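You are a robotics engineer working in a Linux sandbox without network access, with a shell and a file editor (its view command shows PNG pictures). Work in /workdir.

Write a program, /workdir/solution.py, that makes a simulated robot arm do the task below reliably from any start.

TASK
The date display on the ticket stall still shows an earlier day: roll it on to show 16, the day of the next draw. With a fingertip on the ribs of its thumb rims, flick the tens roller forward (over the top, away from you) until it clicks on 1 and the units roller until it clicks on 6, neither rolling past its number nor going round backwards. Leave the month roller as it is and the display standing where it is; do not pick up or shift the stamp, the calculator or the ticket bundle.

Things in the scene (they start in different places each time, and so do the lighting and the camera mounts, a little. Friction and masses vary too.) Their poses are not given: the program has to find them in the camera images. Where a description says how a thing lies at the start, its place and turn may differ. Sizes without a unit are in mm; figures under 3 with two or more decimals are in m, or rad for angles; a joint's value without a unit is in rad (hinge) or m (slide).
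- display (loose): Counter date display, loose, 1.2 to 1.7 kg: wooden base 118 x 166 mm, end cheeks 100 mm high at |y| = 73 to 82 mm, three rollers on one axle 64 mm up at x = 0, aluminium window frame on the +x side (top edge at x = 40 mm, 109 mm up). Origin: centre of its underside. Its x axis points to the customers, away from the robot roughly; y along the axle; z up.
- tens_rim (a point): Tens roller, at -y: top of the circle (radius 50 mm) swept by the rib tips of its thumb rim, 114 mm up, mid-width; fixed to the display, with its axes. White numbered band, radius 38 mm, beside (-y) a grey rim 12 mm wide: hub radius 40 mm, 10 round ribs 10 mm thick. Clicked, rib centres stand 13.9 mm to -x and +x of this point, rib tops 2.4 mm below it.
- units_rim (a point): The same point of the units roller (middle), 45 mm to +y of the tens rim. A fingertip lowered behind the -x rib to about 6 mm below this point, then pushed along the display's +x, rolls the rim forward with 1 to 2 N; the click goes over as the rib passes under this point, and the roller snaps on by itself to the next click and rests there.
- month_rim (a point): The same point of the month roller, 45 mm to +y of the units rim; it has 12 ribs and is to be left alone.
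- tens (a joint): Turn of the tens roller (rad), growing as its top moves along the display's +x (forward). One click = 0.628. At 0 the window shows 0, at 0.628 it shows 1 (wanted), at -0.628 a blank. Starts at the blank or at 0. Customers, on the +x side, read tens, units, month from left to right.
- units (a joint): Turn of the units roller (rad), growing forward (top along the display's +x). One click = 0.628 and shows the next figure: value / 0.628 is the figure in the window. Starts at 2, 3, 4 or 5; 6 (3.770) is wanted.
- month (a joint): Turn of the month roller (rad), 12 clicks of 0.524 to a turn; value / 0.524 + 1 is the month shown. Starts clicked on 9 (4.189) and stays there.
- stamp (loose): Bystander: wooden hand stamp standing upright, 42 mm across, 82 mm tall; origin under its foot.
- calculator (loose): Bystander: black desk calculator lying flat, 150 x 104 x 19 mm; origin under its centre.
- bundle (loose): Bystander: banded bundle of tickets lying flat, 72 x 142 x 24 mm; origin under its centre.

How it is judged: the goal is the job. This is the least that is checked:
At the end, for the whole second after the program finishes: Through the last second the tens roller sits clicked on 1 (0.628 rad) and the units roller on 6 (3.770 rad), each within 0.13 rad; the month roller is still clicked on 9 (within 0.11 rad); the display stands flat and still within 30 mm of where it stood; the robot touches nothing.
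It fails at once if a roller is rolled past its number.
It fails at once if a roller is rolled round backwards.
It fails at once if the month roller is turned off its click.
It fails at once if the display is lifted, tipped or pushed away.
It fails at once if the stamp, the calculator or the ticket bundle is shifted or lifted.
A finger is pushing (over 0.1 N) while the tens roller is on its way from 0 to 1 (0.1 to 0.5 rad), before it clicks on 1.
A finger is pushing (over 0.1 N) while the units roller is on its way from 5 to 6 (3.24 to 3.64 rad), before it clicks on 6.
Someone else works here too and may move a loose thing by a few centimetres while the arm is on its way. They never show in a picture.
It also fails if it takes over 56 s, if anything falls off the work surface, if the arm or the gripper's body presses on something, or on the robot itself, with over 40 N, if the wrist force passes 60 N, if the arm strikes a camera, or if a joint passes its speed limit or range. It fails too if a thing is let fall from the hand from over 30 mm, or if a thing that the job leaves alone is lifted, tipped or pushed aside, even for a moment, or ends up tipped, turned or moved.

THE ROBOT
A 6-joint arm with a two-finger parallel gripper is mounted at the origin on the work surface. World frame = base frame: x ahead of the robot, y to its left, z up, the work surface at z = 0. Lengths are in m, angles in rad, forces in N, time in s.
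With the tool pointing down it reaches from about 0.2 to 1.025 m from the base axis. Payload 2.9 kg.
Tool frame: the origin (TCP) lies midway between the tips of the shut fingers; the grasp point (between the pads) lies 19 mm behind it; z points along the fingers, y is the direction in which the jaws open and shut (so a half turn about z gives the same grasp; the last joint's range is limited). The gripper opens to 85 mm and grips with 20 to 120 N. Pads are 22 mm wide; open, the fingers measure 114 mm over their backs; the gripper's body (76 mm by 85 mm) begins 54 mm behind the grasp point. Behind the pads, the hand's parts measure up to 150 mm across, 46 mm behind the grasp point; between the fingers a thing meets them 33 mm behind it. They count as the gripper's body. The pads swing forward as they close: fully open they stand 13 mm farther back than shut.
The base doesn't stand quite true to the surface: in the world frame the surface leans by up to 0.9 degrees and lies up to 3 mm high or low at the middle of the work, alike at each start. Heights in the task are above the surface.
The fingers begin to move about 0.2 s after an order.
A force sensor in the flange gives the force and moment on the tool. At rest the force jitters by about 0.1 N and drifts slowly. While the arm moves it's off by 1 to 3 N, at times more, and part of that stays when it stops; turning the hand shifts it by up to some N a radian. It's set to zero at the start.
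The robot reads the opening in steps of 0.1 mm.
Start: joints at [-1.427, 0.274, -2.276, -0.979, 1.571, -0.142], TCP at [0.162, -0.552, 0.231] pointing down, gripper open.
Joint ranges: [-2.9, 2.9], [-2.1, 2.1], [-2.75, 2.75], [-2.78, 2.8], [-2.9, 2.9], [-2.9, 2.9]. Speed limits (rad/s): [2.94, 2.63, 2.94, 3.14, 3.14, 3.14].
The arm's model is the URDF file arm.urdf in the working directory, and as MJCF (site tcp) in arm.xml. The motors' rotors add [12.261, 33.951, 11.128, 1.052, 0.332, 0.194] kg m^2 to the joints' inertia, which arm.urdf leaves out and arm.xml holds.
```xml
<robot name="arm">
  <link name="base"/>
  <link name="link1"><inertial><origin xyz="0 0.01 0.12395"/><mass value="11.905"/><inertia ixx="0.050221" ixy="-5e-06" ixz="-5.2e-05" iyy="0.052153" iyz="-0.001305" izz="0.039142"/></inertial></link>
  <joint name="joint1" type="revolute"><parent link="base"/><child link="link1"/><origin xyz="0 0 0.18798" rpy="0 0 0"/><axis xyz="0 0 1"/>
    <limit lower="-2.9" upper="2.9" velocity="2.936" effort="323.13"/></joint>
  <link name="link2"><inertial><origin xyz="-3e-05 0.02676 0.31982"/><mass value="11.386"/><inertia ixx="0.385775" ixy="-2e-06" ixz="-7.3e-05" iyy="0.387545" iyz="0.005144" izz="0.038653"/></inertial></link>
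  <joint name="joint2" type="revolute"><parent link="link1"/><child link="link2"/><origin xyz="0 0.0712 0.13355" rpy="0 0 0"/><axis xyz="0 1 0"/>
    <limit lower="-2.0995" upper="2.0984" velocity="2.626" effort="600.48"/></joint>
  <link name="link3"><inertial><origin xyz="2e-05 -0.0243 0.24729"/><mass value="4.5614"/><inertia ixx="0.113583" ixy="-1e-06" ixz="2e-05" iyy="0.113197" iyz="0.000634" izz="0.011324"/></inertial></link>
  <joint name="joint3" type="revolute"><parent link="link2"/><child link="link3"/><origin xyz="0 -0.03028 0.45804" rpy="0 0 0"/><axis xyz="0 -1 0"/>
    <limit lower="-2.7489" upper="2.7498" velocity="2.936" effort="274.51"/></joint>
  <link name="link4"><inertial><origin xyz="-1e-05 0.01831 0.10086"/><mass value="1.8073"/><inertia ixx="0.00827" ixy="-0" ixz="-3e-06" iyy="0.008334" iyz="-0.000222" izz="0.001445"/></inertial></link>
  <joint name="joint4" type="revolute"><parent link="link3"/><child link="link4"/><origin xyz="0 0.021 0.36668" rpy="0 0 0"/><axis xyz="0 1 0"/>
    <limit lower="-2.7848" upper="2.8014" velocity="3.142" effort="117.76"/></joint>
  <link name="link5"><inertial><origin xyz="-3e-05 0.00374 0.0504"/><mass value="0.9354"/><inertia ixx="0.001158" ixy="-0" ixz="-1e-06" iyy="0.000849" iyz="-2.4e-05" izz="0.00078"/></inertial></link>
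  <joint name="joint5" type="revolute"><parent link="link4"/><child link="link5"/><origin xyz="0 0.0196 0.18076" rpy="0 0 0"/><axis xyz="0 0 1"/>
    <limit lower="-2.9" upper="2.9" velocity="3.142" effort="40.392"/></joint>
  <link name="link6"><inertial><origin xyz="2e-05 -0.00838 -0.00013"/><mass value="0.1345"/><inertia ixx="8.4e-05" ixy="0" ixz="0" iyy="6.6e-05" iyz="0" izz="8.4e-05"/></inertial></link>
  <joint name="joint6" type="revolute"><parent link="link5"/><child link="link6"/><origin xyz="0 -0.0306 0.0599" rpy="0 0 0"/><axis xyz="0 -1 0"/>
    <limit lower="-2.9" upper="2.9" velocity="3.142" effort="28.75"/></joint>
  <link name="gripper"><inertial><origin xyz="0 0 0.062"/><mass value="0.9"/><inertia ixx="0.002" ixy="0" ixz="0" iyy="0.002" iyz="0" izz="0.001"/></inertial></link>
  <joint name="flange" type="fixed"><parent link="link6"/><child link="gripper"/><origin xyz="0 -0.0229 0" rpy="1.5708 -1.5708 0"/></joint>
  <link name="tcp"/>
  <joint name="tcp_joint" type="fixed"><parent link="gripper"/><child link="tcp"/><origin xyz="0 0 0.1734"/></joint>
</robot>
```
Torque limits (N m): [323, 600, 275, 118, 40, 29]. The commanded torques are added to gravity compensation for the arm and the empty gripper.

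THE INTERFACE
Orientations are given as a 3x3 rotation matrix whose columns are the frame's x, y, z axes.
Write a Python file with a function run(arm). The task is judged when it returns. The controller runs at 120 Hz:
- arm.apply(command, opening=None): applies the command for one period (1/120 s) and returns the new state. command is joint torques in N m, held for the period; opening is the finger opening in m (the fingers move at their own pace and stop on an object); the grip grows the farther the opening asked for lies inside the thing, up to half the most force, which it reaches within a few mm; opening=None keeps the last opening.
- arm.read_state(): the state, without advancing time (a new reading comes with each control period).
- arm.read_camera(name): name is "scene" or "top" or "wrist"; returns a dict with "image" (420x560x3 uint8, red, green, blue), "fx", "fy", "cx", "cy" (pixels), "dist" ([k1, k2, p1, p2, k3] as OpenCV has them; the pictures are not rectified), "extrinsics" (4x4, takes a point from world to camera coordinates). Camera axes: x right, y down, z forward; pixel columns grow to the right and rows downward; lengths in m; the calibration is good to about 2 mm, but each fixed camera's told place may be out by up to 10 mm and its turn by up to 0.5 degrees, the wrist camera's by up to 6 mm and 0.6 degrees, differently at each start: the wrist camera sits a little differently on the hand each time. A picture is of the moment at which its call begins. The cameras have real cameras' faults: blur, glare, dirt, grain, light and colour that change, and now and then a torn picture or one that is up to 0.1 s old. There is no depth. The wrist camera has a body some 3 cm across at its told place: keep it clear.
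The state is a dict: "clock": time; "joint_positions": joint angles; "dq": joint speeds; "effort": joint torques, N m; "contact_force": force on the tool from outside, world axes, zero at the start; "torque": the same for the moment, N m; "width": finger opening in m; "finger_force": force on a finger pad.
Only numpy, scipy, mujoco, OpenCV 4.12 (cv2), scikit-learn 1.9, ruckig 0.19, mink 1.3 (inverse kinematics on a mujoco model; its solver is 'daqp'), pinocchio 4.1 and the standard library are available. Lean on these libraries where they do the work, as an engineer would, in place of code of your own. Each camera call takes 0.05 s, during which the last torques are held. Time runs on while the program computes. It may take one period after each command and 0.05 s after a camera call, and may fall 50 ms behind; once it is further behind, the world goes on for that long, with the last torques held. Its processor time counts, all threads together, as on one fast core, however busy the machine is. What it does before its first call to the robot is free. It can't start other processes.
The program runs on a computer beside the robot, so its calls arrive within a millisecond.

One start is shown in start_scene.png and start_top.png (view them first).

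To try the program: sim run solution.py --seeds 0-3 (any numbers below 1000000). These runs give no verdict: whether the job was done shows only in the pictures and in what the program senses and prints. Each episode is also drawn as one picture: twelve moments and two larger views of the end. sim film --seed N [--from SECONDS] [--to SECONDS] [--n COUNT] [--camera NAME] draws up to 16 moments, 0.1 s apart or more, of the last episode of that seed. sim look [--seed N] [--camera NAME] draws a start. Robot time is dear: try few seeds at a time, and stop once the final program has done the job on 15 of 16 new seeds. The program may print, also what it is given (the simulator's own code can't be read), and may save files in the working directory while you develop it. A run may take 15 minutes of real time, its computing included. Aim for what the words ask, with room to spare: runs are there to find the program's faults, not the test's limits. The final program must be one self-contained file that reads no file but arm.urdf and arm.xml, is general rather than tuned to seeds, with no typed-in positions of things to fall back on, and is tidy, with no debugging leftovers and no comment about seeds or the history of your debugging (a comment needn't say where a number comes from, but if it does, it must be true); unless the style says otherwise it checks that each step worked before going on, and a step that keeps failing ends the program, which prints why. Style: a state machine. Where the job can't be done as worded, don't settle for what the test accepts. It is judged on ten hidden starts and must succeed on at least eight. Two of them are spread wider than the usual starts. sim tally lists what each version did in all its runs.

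View /workdir/start_scene.png

View /workdir/start_top.png

```bash
cd /workdir; ls -la; cat arm.xml; sim --help; nproc; python3 --version
```

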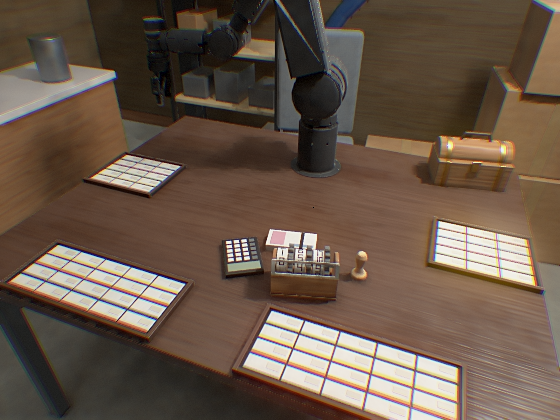

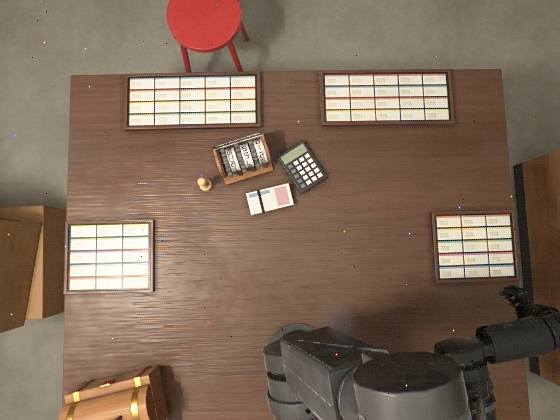

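```text
total 704
drwxr-xr-x  3 agent agent   4096 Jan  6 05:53 .
drwxr-xr-x 23 root  root    4096 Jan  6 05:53 ..
-rw-r--r--  1 agent agent   3059 Jan  1  1970 arm.urdf
-rw-r--r--  1 agent agent   2091 Jan  1  1970 arm.xml
drwxr-xr-x  2 agent agent   4096 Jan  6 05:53 pics
-rw-r--r--  1 agent agent 353080 Jan  1  1970 start_scene.png
-rw-r--r--  1 agent agent 342596 Jan  1  1970 start_top.png
<mujoco model="arm">
  <compiler angle="radian" eulerseq="XYZ"/>
  <worldbody>
    <body name="link1" pos="0 0 0.18798" euler="0 0 0">
      <joint name="joint1" axis="0 0 1" range="-2.9 2.9" armature="12.3"/>
      <inertial pos="0 0.01 0.12395" mass="11.905" fullinertia="0.050221 0.052153 0.039142 -5e-06 -5.2e-05 -0.001305"/>
      <body name="link2" pos="0 0.0712 0.13355" euler="0 0 0">
        <joint name="joint2" axis="0 1 0" range="-2.0995 2.0984" armature="34"/>
        <inertial pos="-3e-05 0.02676 0.31982" mass="11.386" fullinertia="0.385775 0.387545 0.038653 -2e-06 -7.3e-05 0.005144"/>
        <body name="link3" pos="0 -0.03028 0.45804" euler="0 0 0">
          <joint name="joint3" axis="0 -1 0" range="-2.7489 2.7498" armature="11.1"/>
          <inertial pos="2e-05 -0.0243 0.24729" mass="4.5614" fullinertia="0.113583 0.113197 0.011324 -1e-06 2e-05 0.000634"/>
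          <body name="link4" pos="0 0.021 0.36668" euler="0 0 0">
            <joint name="joint4" axis="0 1 0" range="-2.7848 2.8014" armature="1.05"/>
            <inertial pos="-1e-05 0.01831 0.10086" mass="1.8073" fullinertia="0.00827 0.008334 0.001445 -0 -3e-06 -0.000222"/>
            <body name="link5" pos="0 0.0196 0.18076" euler="0 0 0">
              <joint name="joint5" axis="0 0 1" range="-2.9 2.9" armature="0.332"/>
              <inertial pos="-3e-05 0.00374 0.0504" mass="0.9354" fullinertia="0.001158 0.000849 0.00078 -0 -1e-06 -2.4e-05"/>
              <body name="link6" pos="0 -0.0306 0.0599" euler="0 0 0">
                <joint name="joint6" axis="0 -1 0" range="-2.9 2.9" armature="0.194"/>
                <inertial pos="2e-05 -0.00838 -0.00013" mass="0.1345" fullinertia="8.4e-05 6.6e-05 8.4e-05 0 0 0"/>
                <body name="gripper" pos="0 -0.0229 0" euler="1.5708 -1.5708 0">
                  <inertial pos="0 0 0.062" mass="0.9" diaginertia="0.002 0.002 0.001"/>
                  <site name="tcp" pos="0 0 0.1734"/>
                </body>
              </body>
            </body>
          </body>
        </body>
      </body>
    </body>
  </worldbody>
</mujoco>usage: sim [-h] {run,look,film,tally} ...

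positional arguments:
  {run,look,film,tally}

options:
  -h, --help            show this help message and exit
4
Python 3.13.15
```

```bash
cd /workdir; sim run --help; sim look --help; sim film --help; sim tally --help; ls pics; sim look --seed 1 --camera wrist; sim look --seed 1 --camera top; sim look --seed 2 --camera top; ls pics
```

```text
usage: sim run [-h] [--seeds SEEDS] [--film] program

positional arguments:
  program

options:
  -h, --help     show this help message and exit
  --seeds SEEDS
  --film
usage: sim look [-h] [--seed SEED] [--camera CAMERA]

options:
  -h, --help       show this help message and exit
  --seed SEED
  --camera CAMERA
usage: sim film [-h] [--seed SEED] [--from START] [--to STOP] [--n N]
                [--camera CAMERA]

options:
  -h, --help       show this help message and exit
  --seed SEED
  --from START
  --to STOP
  --n N
  --camera CAMERA
usage: sim tally [-h] [program]

positional arguments:
  program

options:
  -h, --help  show this help message and exit
picture: /workdir/pics/look_1.png
picture: /workdir/pics/look_2.png
picture: /workdir/pics/look_3.png
look_1.png
look_2.png
look_3.png
```

View /workdir/pics/look_1.png

View /workdir/pics/look_2.png

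View /workdir/pics/look_3.png

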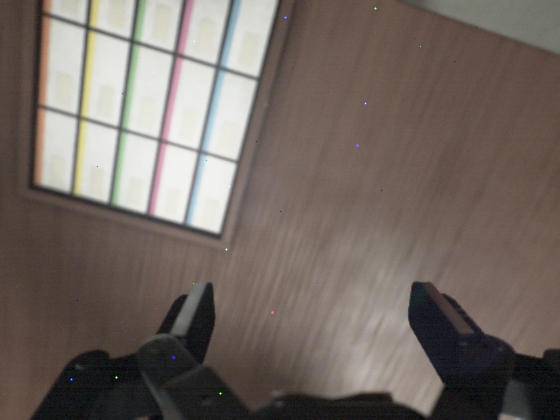

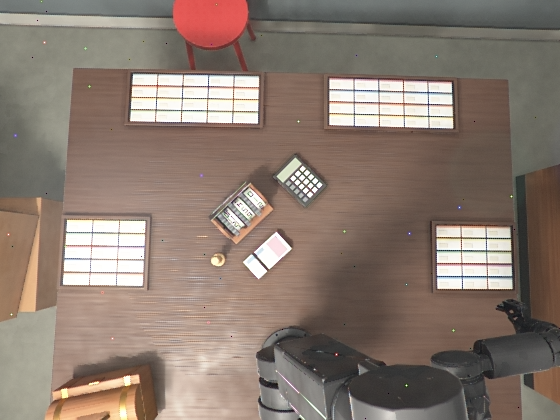

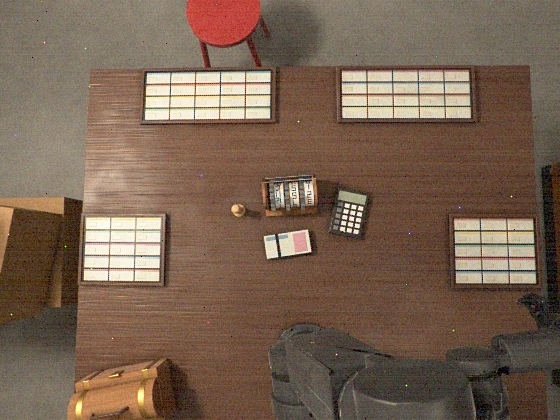

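```bash
cd /workdir; mkdir -p dev/looks; for s in $(seq 0 23); do for c in top scene; do p=$(sim look --seed $s --camera $c | awk '{print $2}'); mv $p dev/looks/${c}_$s.png; done; done
python3 -c "
import cv2,numpy as np
ims=[cv2.imread(f'dev/looks/top_{s}.png')[60:340,130:430] for s in range(24)]
cv2.imwrite('dev/m.png',np.vstack([np.hstack(ims[i*6:i*6+6]) for i in range(4)]))
"
cat > dev/p0.py <<'E'
import numpy as np, pickle
def run(arm):
    np.set_printoptions(precision=4,suppress=True)
    print(arm.read_state())
    for n in ['scene','top','wrist']:
        c=arm.read_camera(n)
        print(n,{k:v for k,v in c.items() if k!='image'}, np.linalg.inv(c['extrinsics']))
    print(arm.read_state())
E
sim run dev/p0.py --seeds 0
```

View /workdir/dev/m.png

```text
seed 0: ran (1.45 s)
  peaks (forces smoothed over 0.04 s; joint_speed as a share of its limit): {'wrist_N': 0.02, 'joint_speed': 0.0}
  printed:
    {'clock': 0.0, 'joint_positions': array([-1.4273,  0.2743, -2.2761, -0.9785,  1.5708, -0.1423]), 'dq': array([ 0.0011, -0.0006, -0.0022, -0.0009, -0.0018, -0.0001]), 'effort': array([  0.4861, -40.566 ,  19.7918,  -6.3424,   0.0052,   0.0023]), 'contact_force': array([0., 0., 0.]), 'torque': array([-0.0001, -0.0008,  0.0005]), 'finger_force': 0.0, 'width': 0.08536500000000001}
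    scene {'fx': 403.18833333333333, 'fy': 403.18833333333333, 'cx': 279.5, 'cy': 209.5, 'dist': array([-0.,  0.,  0.,  0.,  0.]), 'extrinsics': array([[-0.3295,  0.9442, -0.0016,  0.1219],
           [ 0.5357,  0.1856, -0.8238, -0.1762],
           [-0.7775, -0.2723, -0.5669,  1.6068],
           [ 0.    ,  0.    ,  0.    ,  1.    ]])} [[-0.3295  0.5357 -0.7775  1.3838]
     [ 0.9442  0.1856 -0.2723  0.3552]
     [-0.0016 -0.8238 -0.5669  0.7659]
     [ 0.      0.      0.      1.    ]]
    top {'fx': 377.475, 'fy': 377.06666666666666, 'cx': 287.94083333333333, 'cy': 210.02499999999998, 'dist': array([-0.0546,  0.0641,  0.0003, -0.    , -0.0207]), 'extrinsics': array([[ 0.0083, -0.9999,  0.0135,  0.0274],
           [-0.9967, -0.0093, -0.0806,  0.4709],
           [ 0.0808, -0.0128, -0.9967,  1.2098],
           [ 0.    ,  0.    ,  0.    ,  1.    ]])} [[ 0.0083 -0.9967  0.0808  0.3714]
     [-0.9999 -0.0093 -0.0128  0.0472]
     [ 0.0135 -0.0806 -0.9967  1.2433]
     [ 0.      0.      0.      1.    ]]
    wrist {'fx': 338.4325, 'fy': 338.0125, 'cx': 282.92125000000004, 'cy': 212.86875, 'dist': array([-0.0549,  0.065 ,  0.0004,  0.0004, -0.0209]), 'extrinsics': array([[-0.9596, -0.2814,  0.0004,  0.0166],
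           [-0.2674,  0.9121,  0.3109,  0.5052],
           [-0.0879,  0.2982, -0.9505,  0.5586],
           [ 0.    ,  0.    ,  0.    ,  1.    ]])} [[-0.9596 -0.2674 -0.0879  0.2001]
     [-0.2814  0.9121  0.2982 -0.6227]
     [ 0.0004  0.3109 -0.9505  0.3738]
     [ 0.      0.      0.      1.    ]]
    {'clock': 0.15, 'joint_positions': array([-1.4273,  0.2743, -2.2762, -0.9784,  1.5708, -0.1423]), 'dq': array([-0.0003,  0.001 , -0.0014, -0.0011, -0.0002, -0.0004]), 'effort': array([  0.4874, -40.5794,  19.7909,  -6.3353,  -0.0043,  -0.0015]), 'contact_force': array([-0.0158,  0.0688, -0.049 ]), 'torque': array([-0.0021,  0.0084,  0.004 ]), 'finger_force': 0.0, 'width': 0.08536500000000001}
1 run
```

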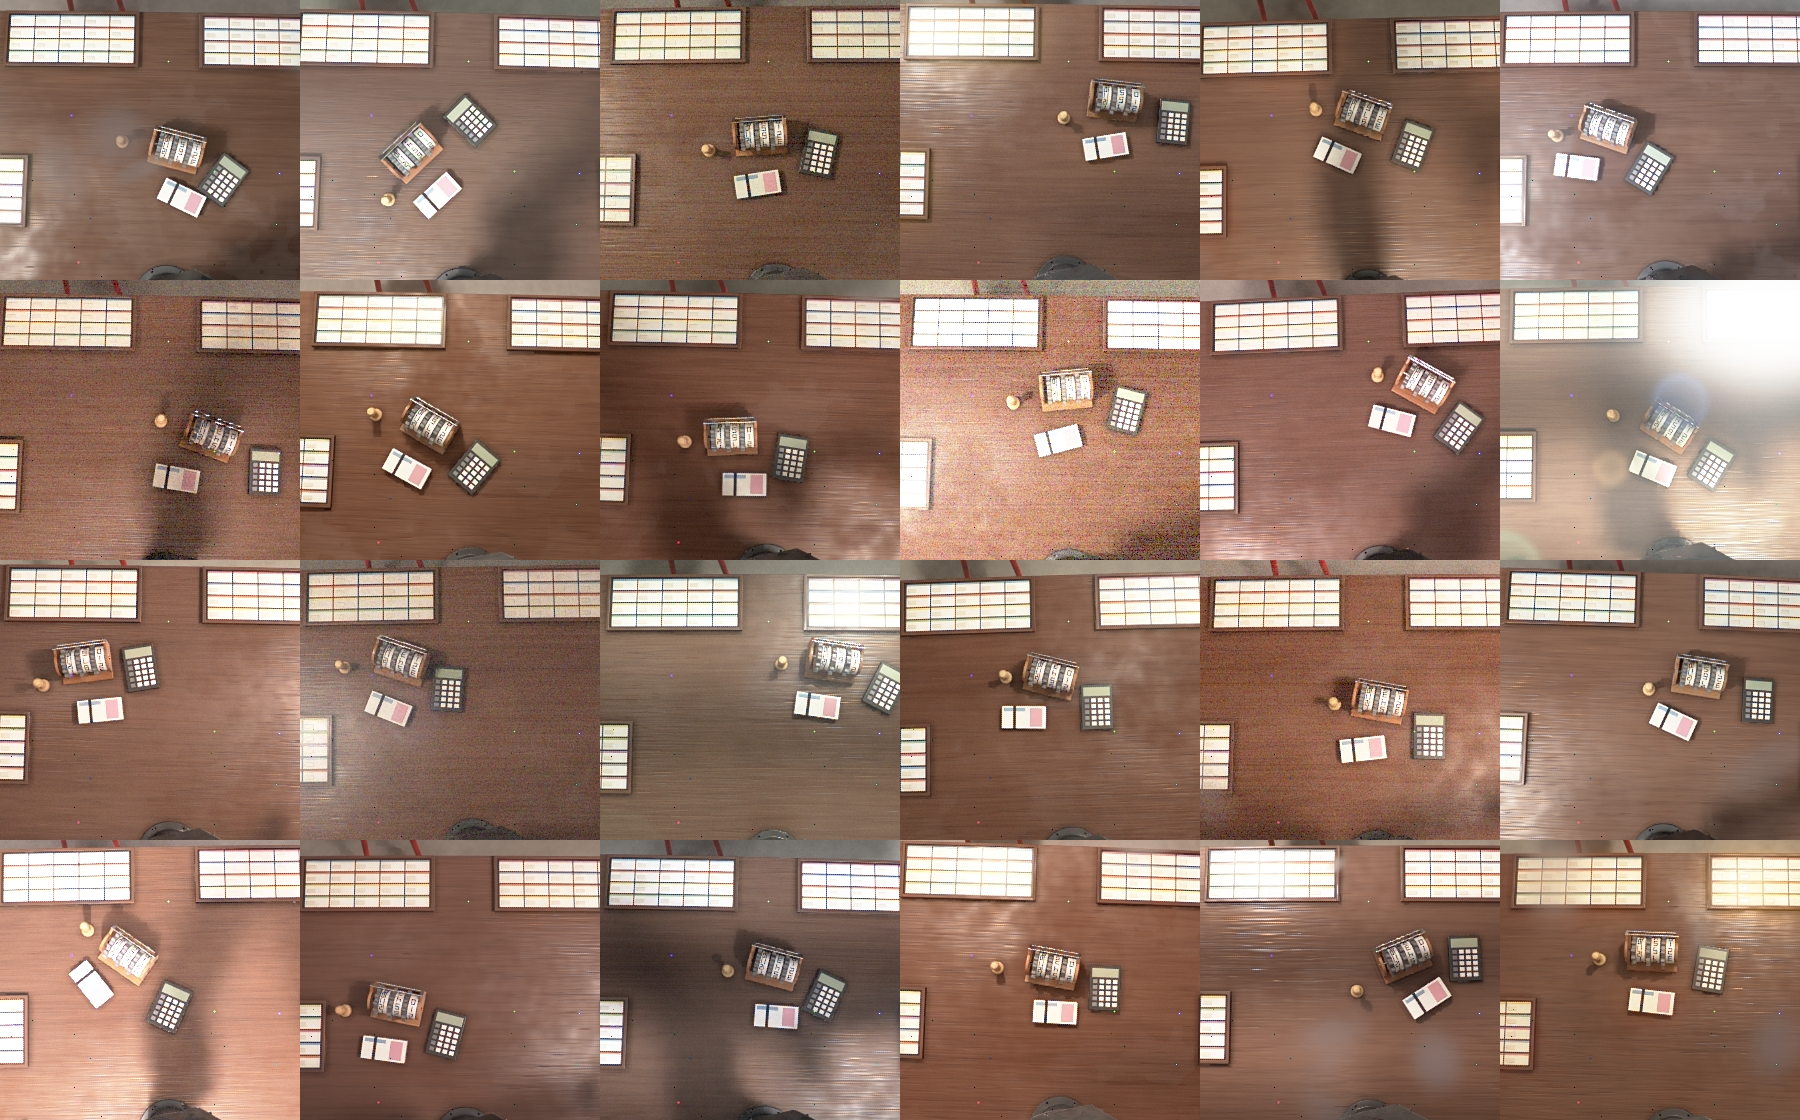

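```bash
cd /workdir; cat > dev/motion.py <<'E'
import numpy as np, mujoco, mink, cv2
from ruckig import InputParameter, Ruckig, Trajectory
from scipy.interpolate import CubicSpline
from scipy.spatial.transform import Rotation
DT=1/120
def pose(R=np.eye(3),p=(0,0,0)):
    T=np.eye(4);T[:3,:3]=R;T[:3,3]=p;return T
def rot(ax,a): return Rotation.from_euler(ax,a).as_matrix()
class Robot:
    def __init__(s,arm):
        s.arm=arm
        s.model=mujoco.MjModel.from_xml_path('arm.xml'); s.data=mujoco.MjData(s.model)
        s.cfg=mink.Configuration(s.model); s.task=mink.FrameTask('tcp','site',1.0,1.0,lm_damping=1e-3)
        s.limits=[mink.ConfigurationLimit(s.model)]
        s.state=arm.read_state(); s.q=s.state['joint_positions'].copy(); s.I=np.zeros(6); s.log=[]; s.opening=None
        s.M=np.zeros((6,6))
    def fk(s,q):
        s.cfg.update(q); return s.cfg.get_transform_frame_to_world('tcp','site').as_matrix()
    def ik(s,T,q):
        s.cfg.update(q); s.task.set_target(mink.SE3.from_matrix(T))
        for _ in range(60):
            if np.linalg.norm(s.task.compute_error(s.cfg))<1e-5: return s.cfg.q.copy()
            s.cfg.integrate_inplace(mink.solve_ik(s.cfg,[s.task],1.0,'daqp',damping=1e-6,limits=s.limits),1.0)
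        raise RuntimeError('ik')
    def step(s,q=None,v=np.zeros(6),a=np.zeros(6)):
        if q is not None: s.q=q
        st=s.state; d=s.data
        d.qpos[:]=st['joint_positions']; d.qvel[:]=0; mujoco.mj_forward(s.model,d); g=d.qfrc_bias.copy()
        d.qvel[:]=v; mujoco.mj_forward(s.model,d)
        e=s.q-st['joint_positions']; w=22.
        s.I+=e*DT
        acc=a+w*w*e+1.8*w*(v-st['dq'])+w**3/5*s.I
        tau=np.zeros(6); mujoco.mj_mulM(s.model,d,tau,acc); tau+=d.qfrc_bias-g
        s.state=s.arm.apply(tau,s.opening)
        s.log.append(np.r_[st['clock'],s.q,v,st['joint_positions'],st['dq'],tau,st['contact_force'],st['torque'],st['width'],a])
    def hold(s,t):
        for _ in range(int(t/DT)): s.step()
    def movej(s,q,vm=1.3,am=3.,jm=15.):
        i=InputParameter(6); i.current_position=s.q; i.target_position=q
        i.max_velocity=[vm]*6;i.max_acceleration=[am]*6;i.max_jerk=[jm]*6
        tr=Trajectory(6); Ruckig(6).calculate(i,tr)
        for t in np.arange(DT,tr.duration+DT,DT):
            s.step(*map(np.array,tr.at_time(min(t,tr.duration))))
    def snap(s,n):
        q=s.state['joint_positions'].copy()
        c=s.arm.read_camera(n); s.state=s.arm.read_state(); c['q']=q; c['tcp']=s.fk(q); return c
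E
cat > dev/p1_body.py <<'E'
import pickle
def run(arm):
    np.set_printoptions(precision=4,suppress=True)
    r=Robot(arm); out=[]
    out.append(r.snap('top')); out.append(r.snap('scene')); c=r.snap('wrist'); out.append(c)
    X=np.linalg.inv(c['tcp'])@np.linalg.inv(c['extrinsics']); print(c['tcp'],X)
    D=pose(rot('z',-0.25),[0.472,-0.03,0])
    r.opening=0.0
    sgn=np.sign(X[0,3]); down=np.diag([sgn,-sgn,-1.])
    q=np.array([0,0.27,-2.0,-0.9,1.57,0])
    def go(R,p):
        nonlocal q
        q=r.ik(D@pose(R,p),q); print(q); r.movej(q); r.hold(0.35); out.append(r.snap('wrist'))
    go(down,[-0.02,0,0.25])
    go(down,[-0.04,0,0.17])
    go(rot('y',0.32)@down,[-0.04,0,0.17])
    go(rot('y',0.32)@down,[-0.03,-0.02,0.135])
    go(rot('y',0.8)@down,[-0.0,0,0.16])
    go(rot('y',-0.5)@down,[-0.07,0,0.17])
    go(rot('y',-0.9)@down,[-0.06,0,0.16])
    go(rot('z',1.5)@rot('y',0.3)@down,[0,-0.03,0.17])
    go(rot('z',1.5)@rot('y',0.7)@down,[0,0.03,0.16])
    go(rot('z',-1.5)@rot('y',0.3)@down,[0,0.03,0.17])
    go(rot('z',-1.5)@rot('y',0.7)@down,[0,-0.03,0.16])
    out.append(r.snap('scene'))
    pickle.dump((out,np.array(r.log)),open('dev/d1.pkl','wb'))
E
cat dev/motion.py dev/p1_body.py > dev/p1.py; sim run dev/p1.py --seeds 0
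python3 -c "
import pickle,cv2,numpy as np
o,l=pickle.load(open('dev/d1.pkl','rb'))
ims=[c['image'][...,::-1] for c in o[3:]]
cv2.imwrite('dev/m.png',np.vstack([np.hstack(ims[i*3:i*3+3]) for i in range(4)]))
"; python3 -c "import matplotlib; print(matplotlib.__version__)"
```

View /workdir/dev/m.png

```text
seed 0: stopped at 7.91 s: the program stopped with an error, or used up its computing time (7.91 s)
  peaks (forces smoothed over 0.04 s; joint_speed as a share of its limit): {'wrist_N': 1.78, 'joint_speed': 0.44}
  printed:
    Traceback (most recent call last):
      File "/workdir/dev/p1.py", line 65, in run
        go(rot('y',-0.5)@down,[-0.07,0,0.17])
        ~~^^^^^^^^^^^^^^^^^^^^^^^^^^^^^^^^^^^
      File "/workdir/dev/p1.py", line 59, in go
        q=r.ik(D@pose(R,p),q); print(q); r.movej(q); r.hold(0.35); out.append(r.snap('wrist'))
      File "/workdir/dev/p1.py", line 24, in ik
        raise RuntimeError('ik')
    RuntimeError: ik
    [[ 0.2819 -0.9594 -0.0002  0.162 ]
     [-0.9594 -0.2819  0.0012 -0.5513]
     [-0.0012 -0.0002 -1.      0.2308]
     [ 0.      0.      0.      1.    ]] [[-0.0005 -0.9508 -0.3097  0.079 ]
     [ 1.     -0.0006  0.0005 -0.0164]
     [-0.0006 -0.3097  0.9508 -0.1431]
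     [ 0.      0.      0.      1.    ]]
    [-0.2361 -0.0038 -2.5455 -0.971   1.5708  0.0139]
    [-0.2355  0.2946 -2.7038 -1.4276  1.5708  0.0145]
    [-0.2375  0.1673 -2.4217 -0.6982  1.5747  0.0118]
    [-0.2773  0.282  -2.4436 -0.835   1.5622 -0.026 ]
    [-0.2401  0.4281 -1.8837  0.059   1.5779  0.0069]
seed 0 drawn, picture: /workdir/pics/film_2_0.png
1 run
Traceback (most recent call last):
  File "<string>", line 3, in <module>
    o,l=pickle.load(open('dev/d1.pkl','rb'))
                    ~~~~^^^^^^^^^^^^^^^^^^^
FileNotFoundError: [Errno 2] No such file or directory: 'dev/d1.pkl'
Traceback (most recent call last):
  File "<string>", line 1, in <module>
    import matplotlib; print(matplotlib.__version__)
    ^^^^^^^^^^^^^^^^^
ModuleNotFoundError: No module named 'matplotlib'
```

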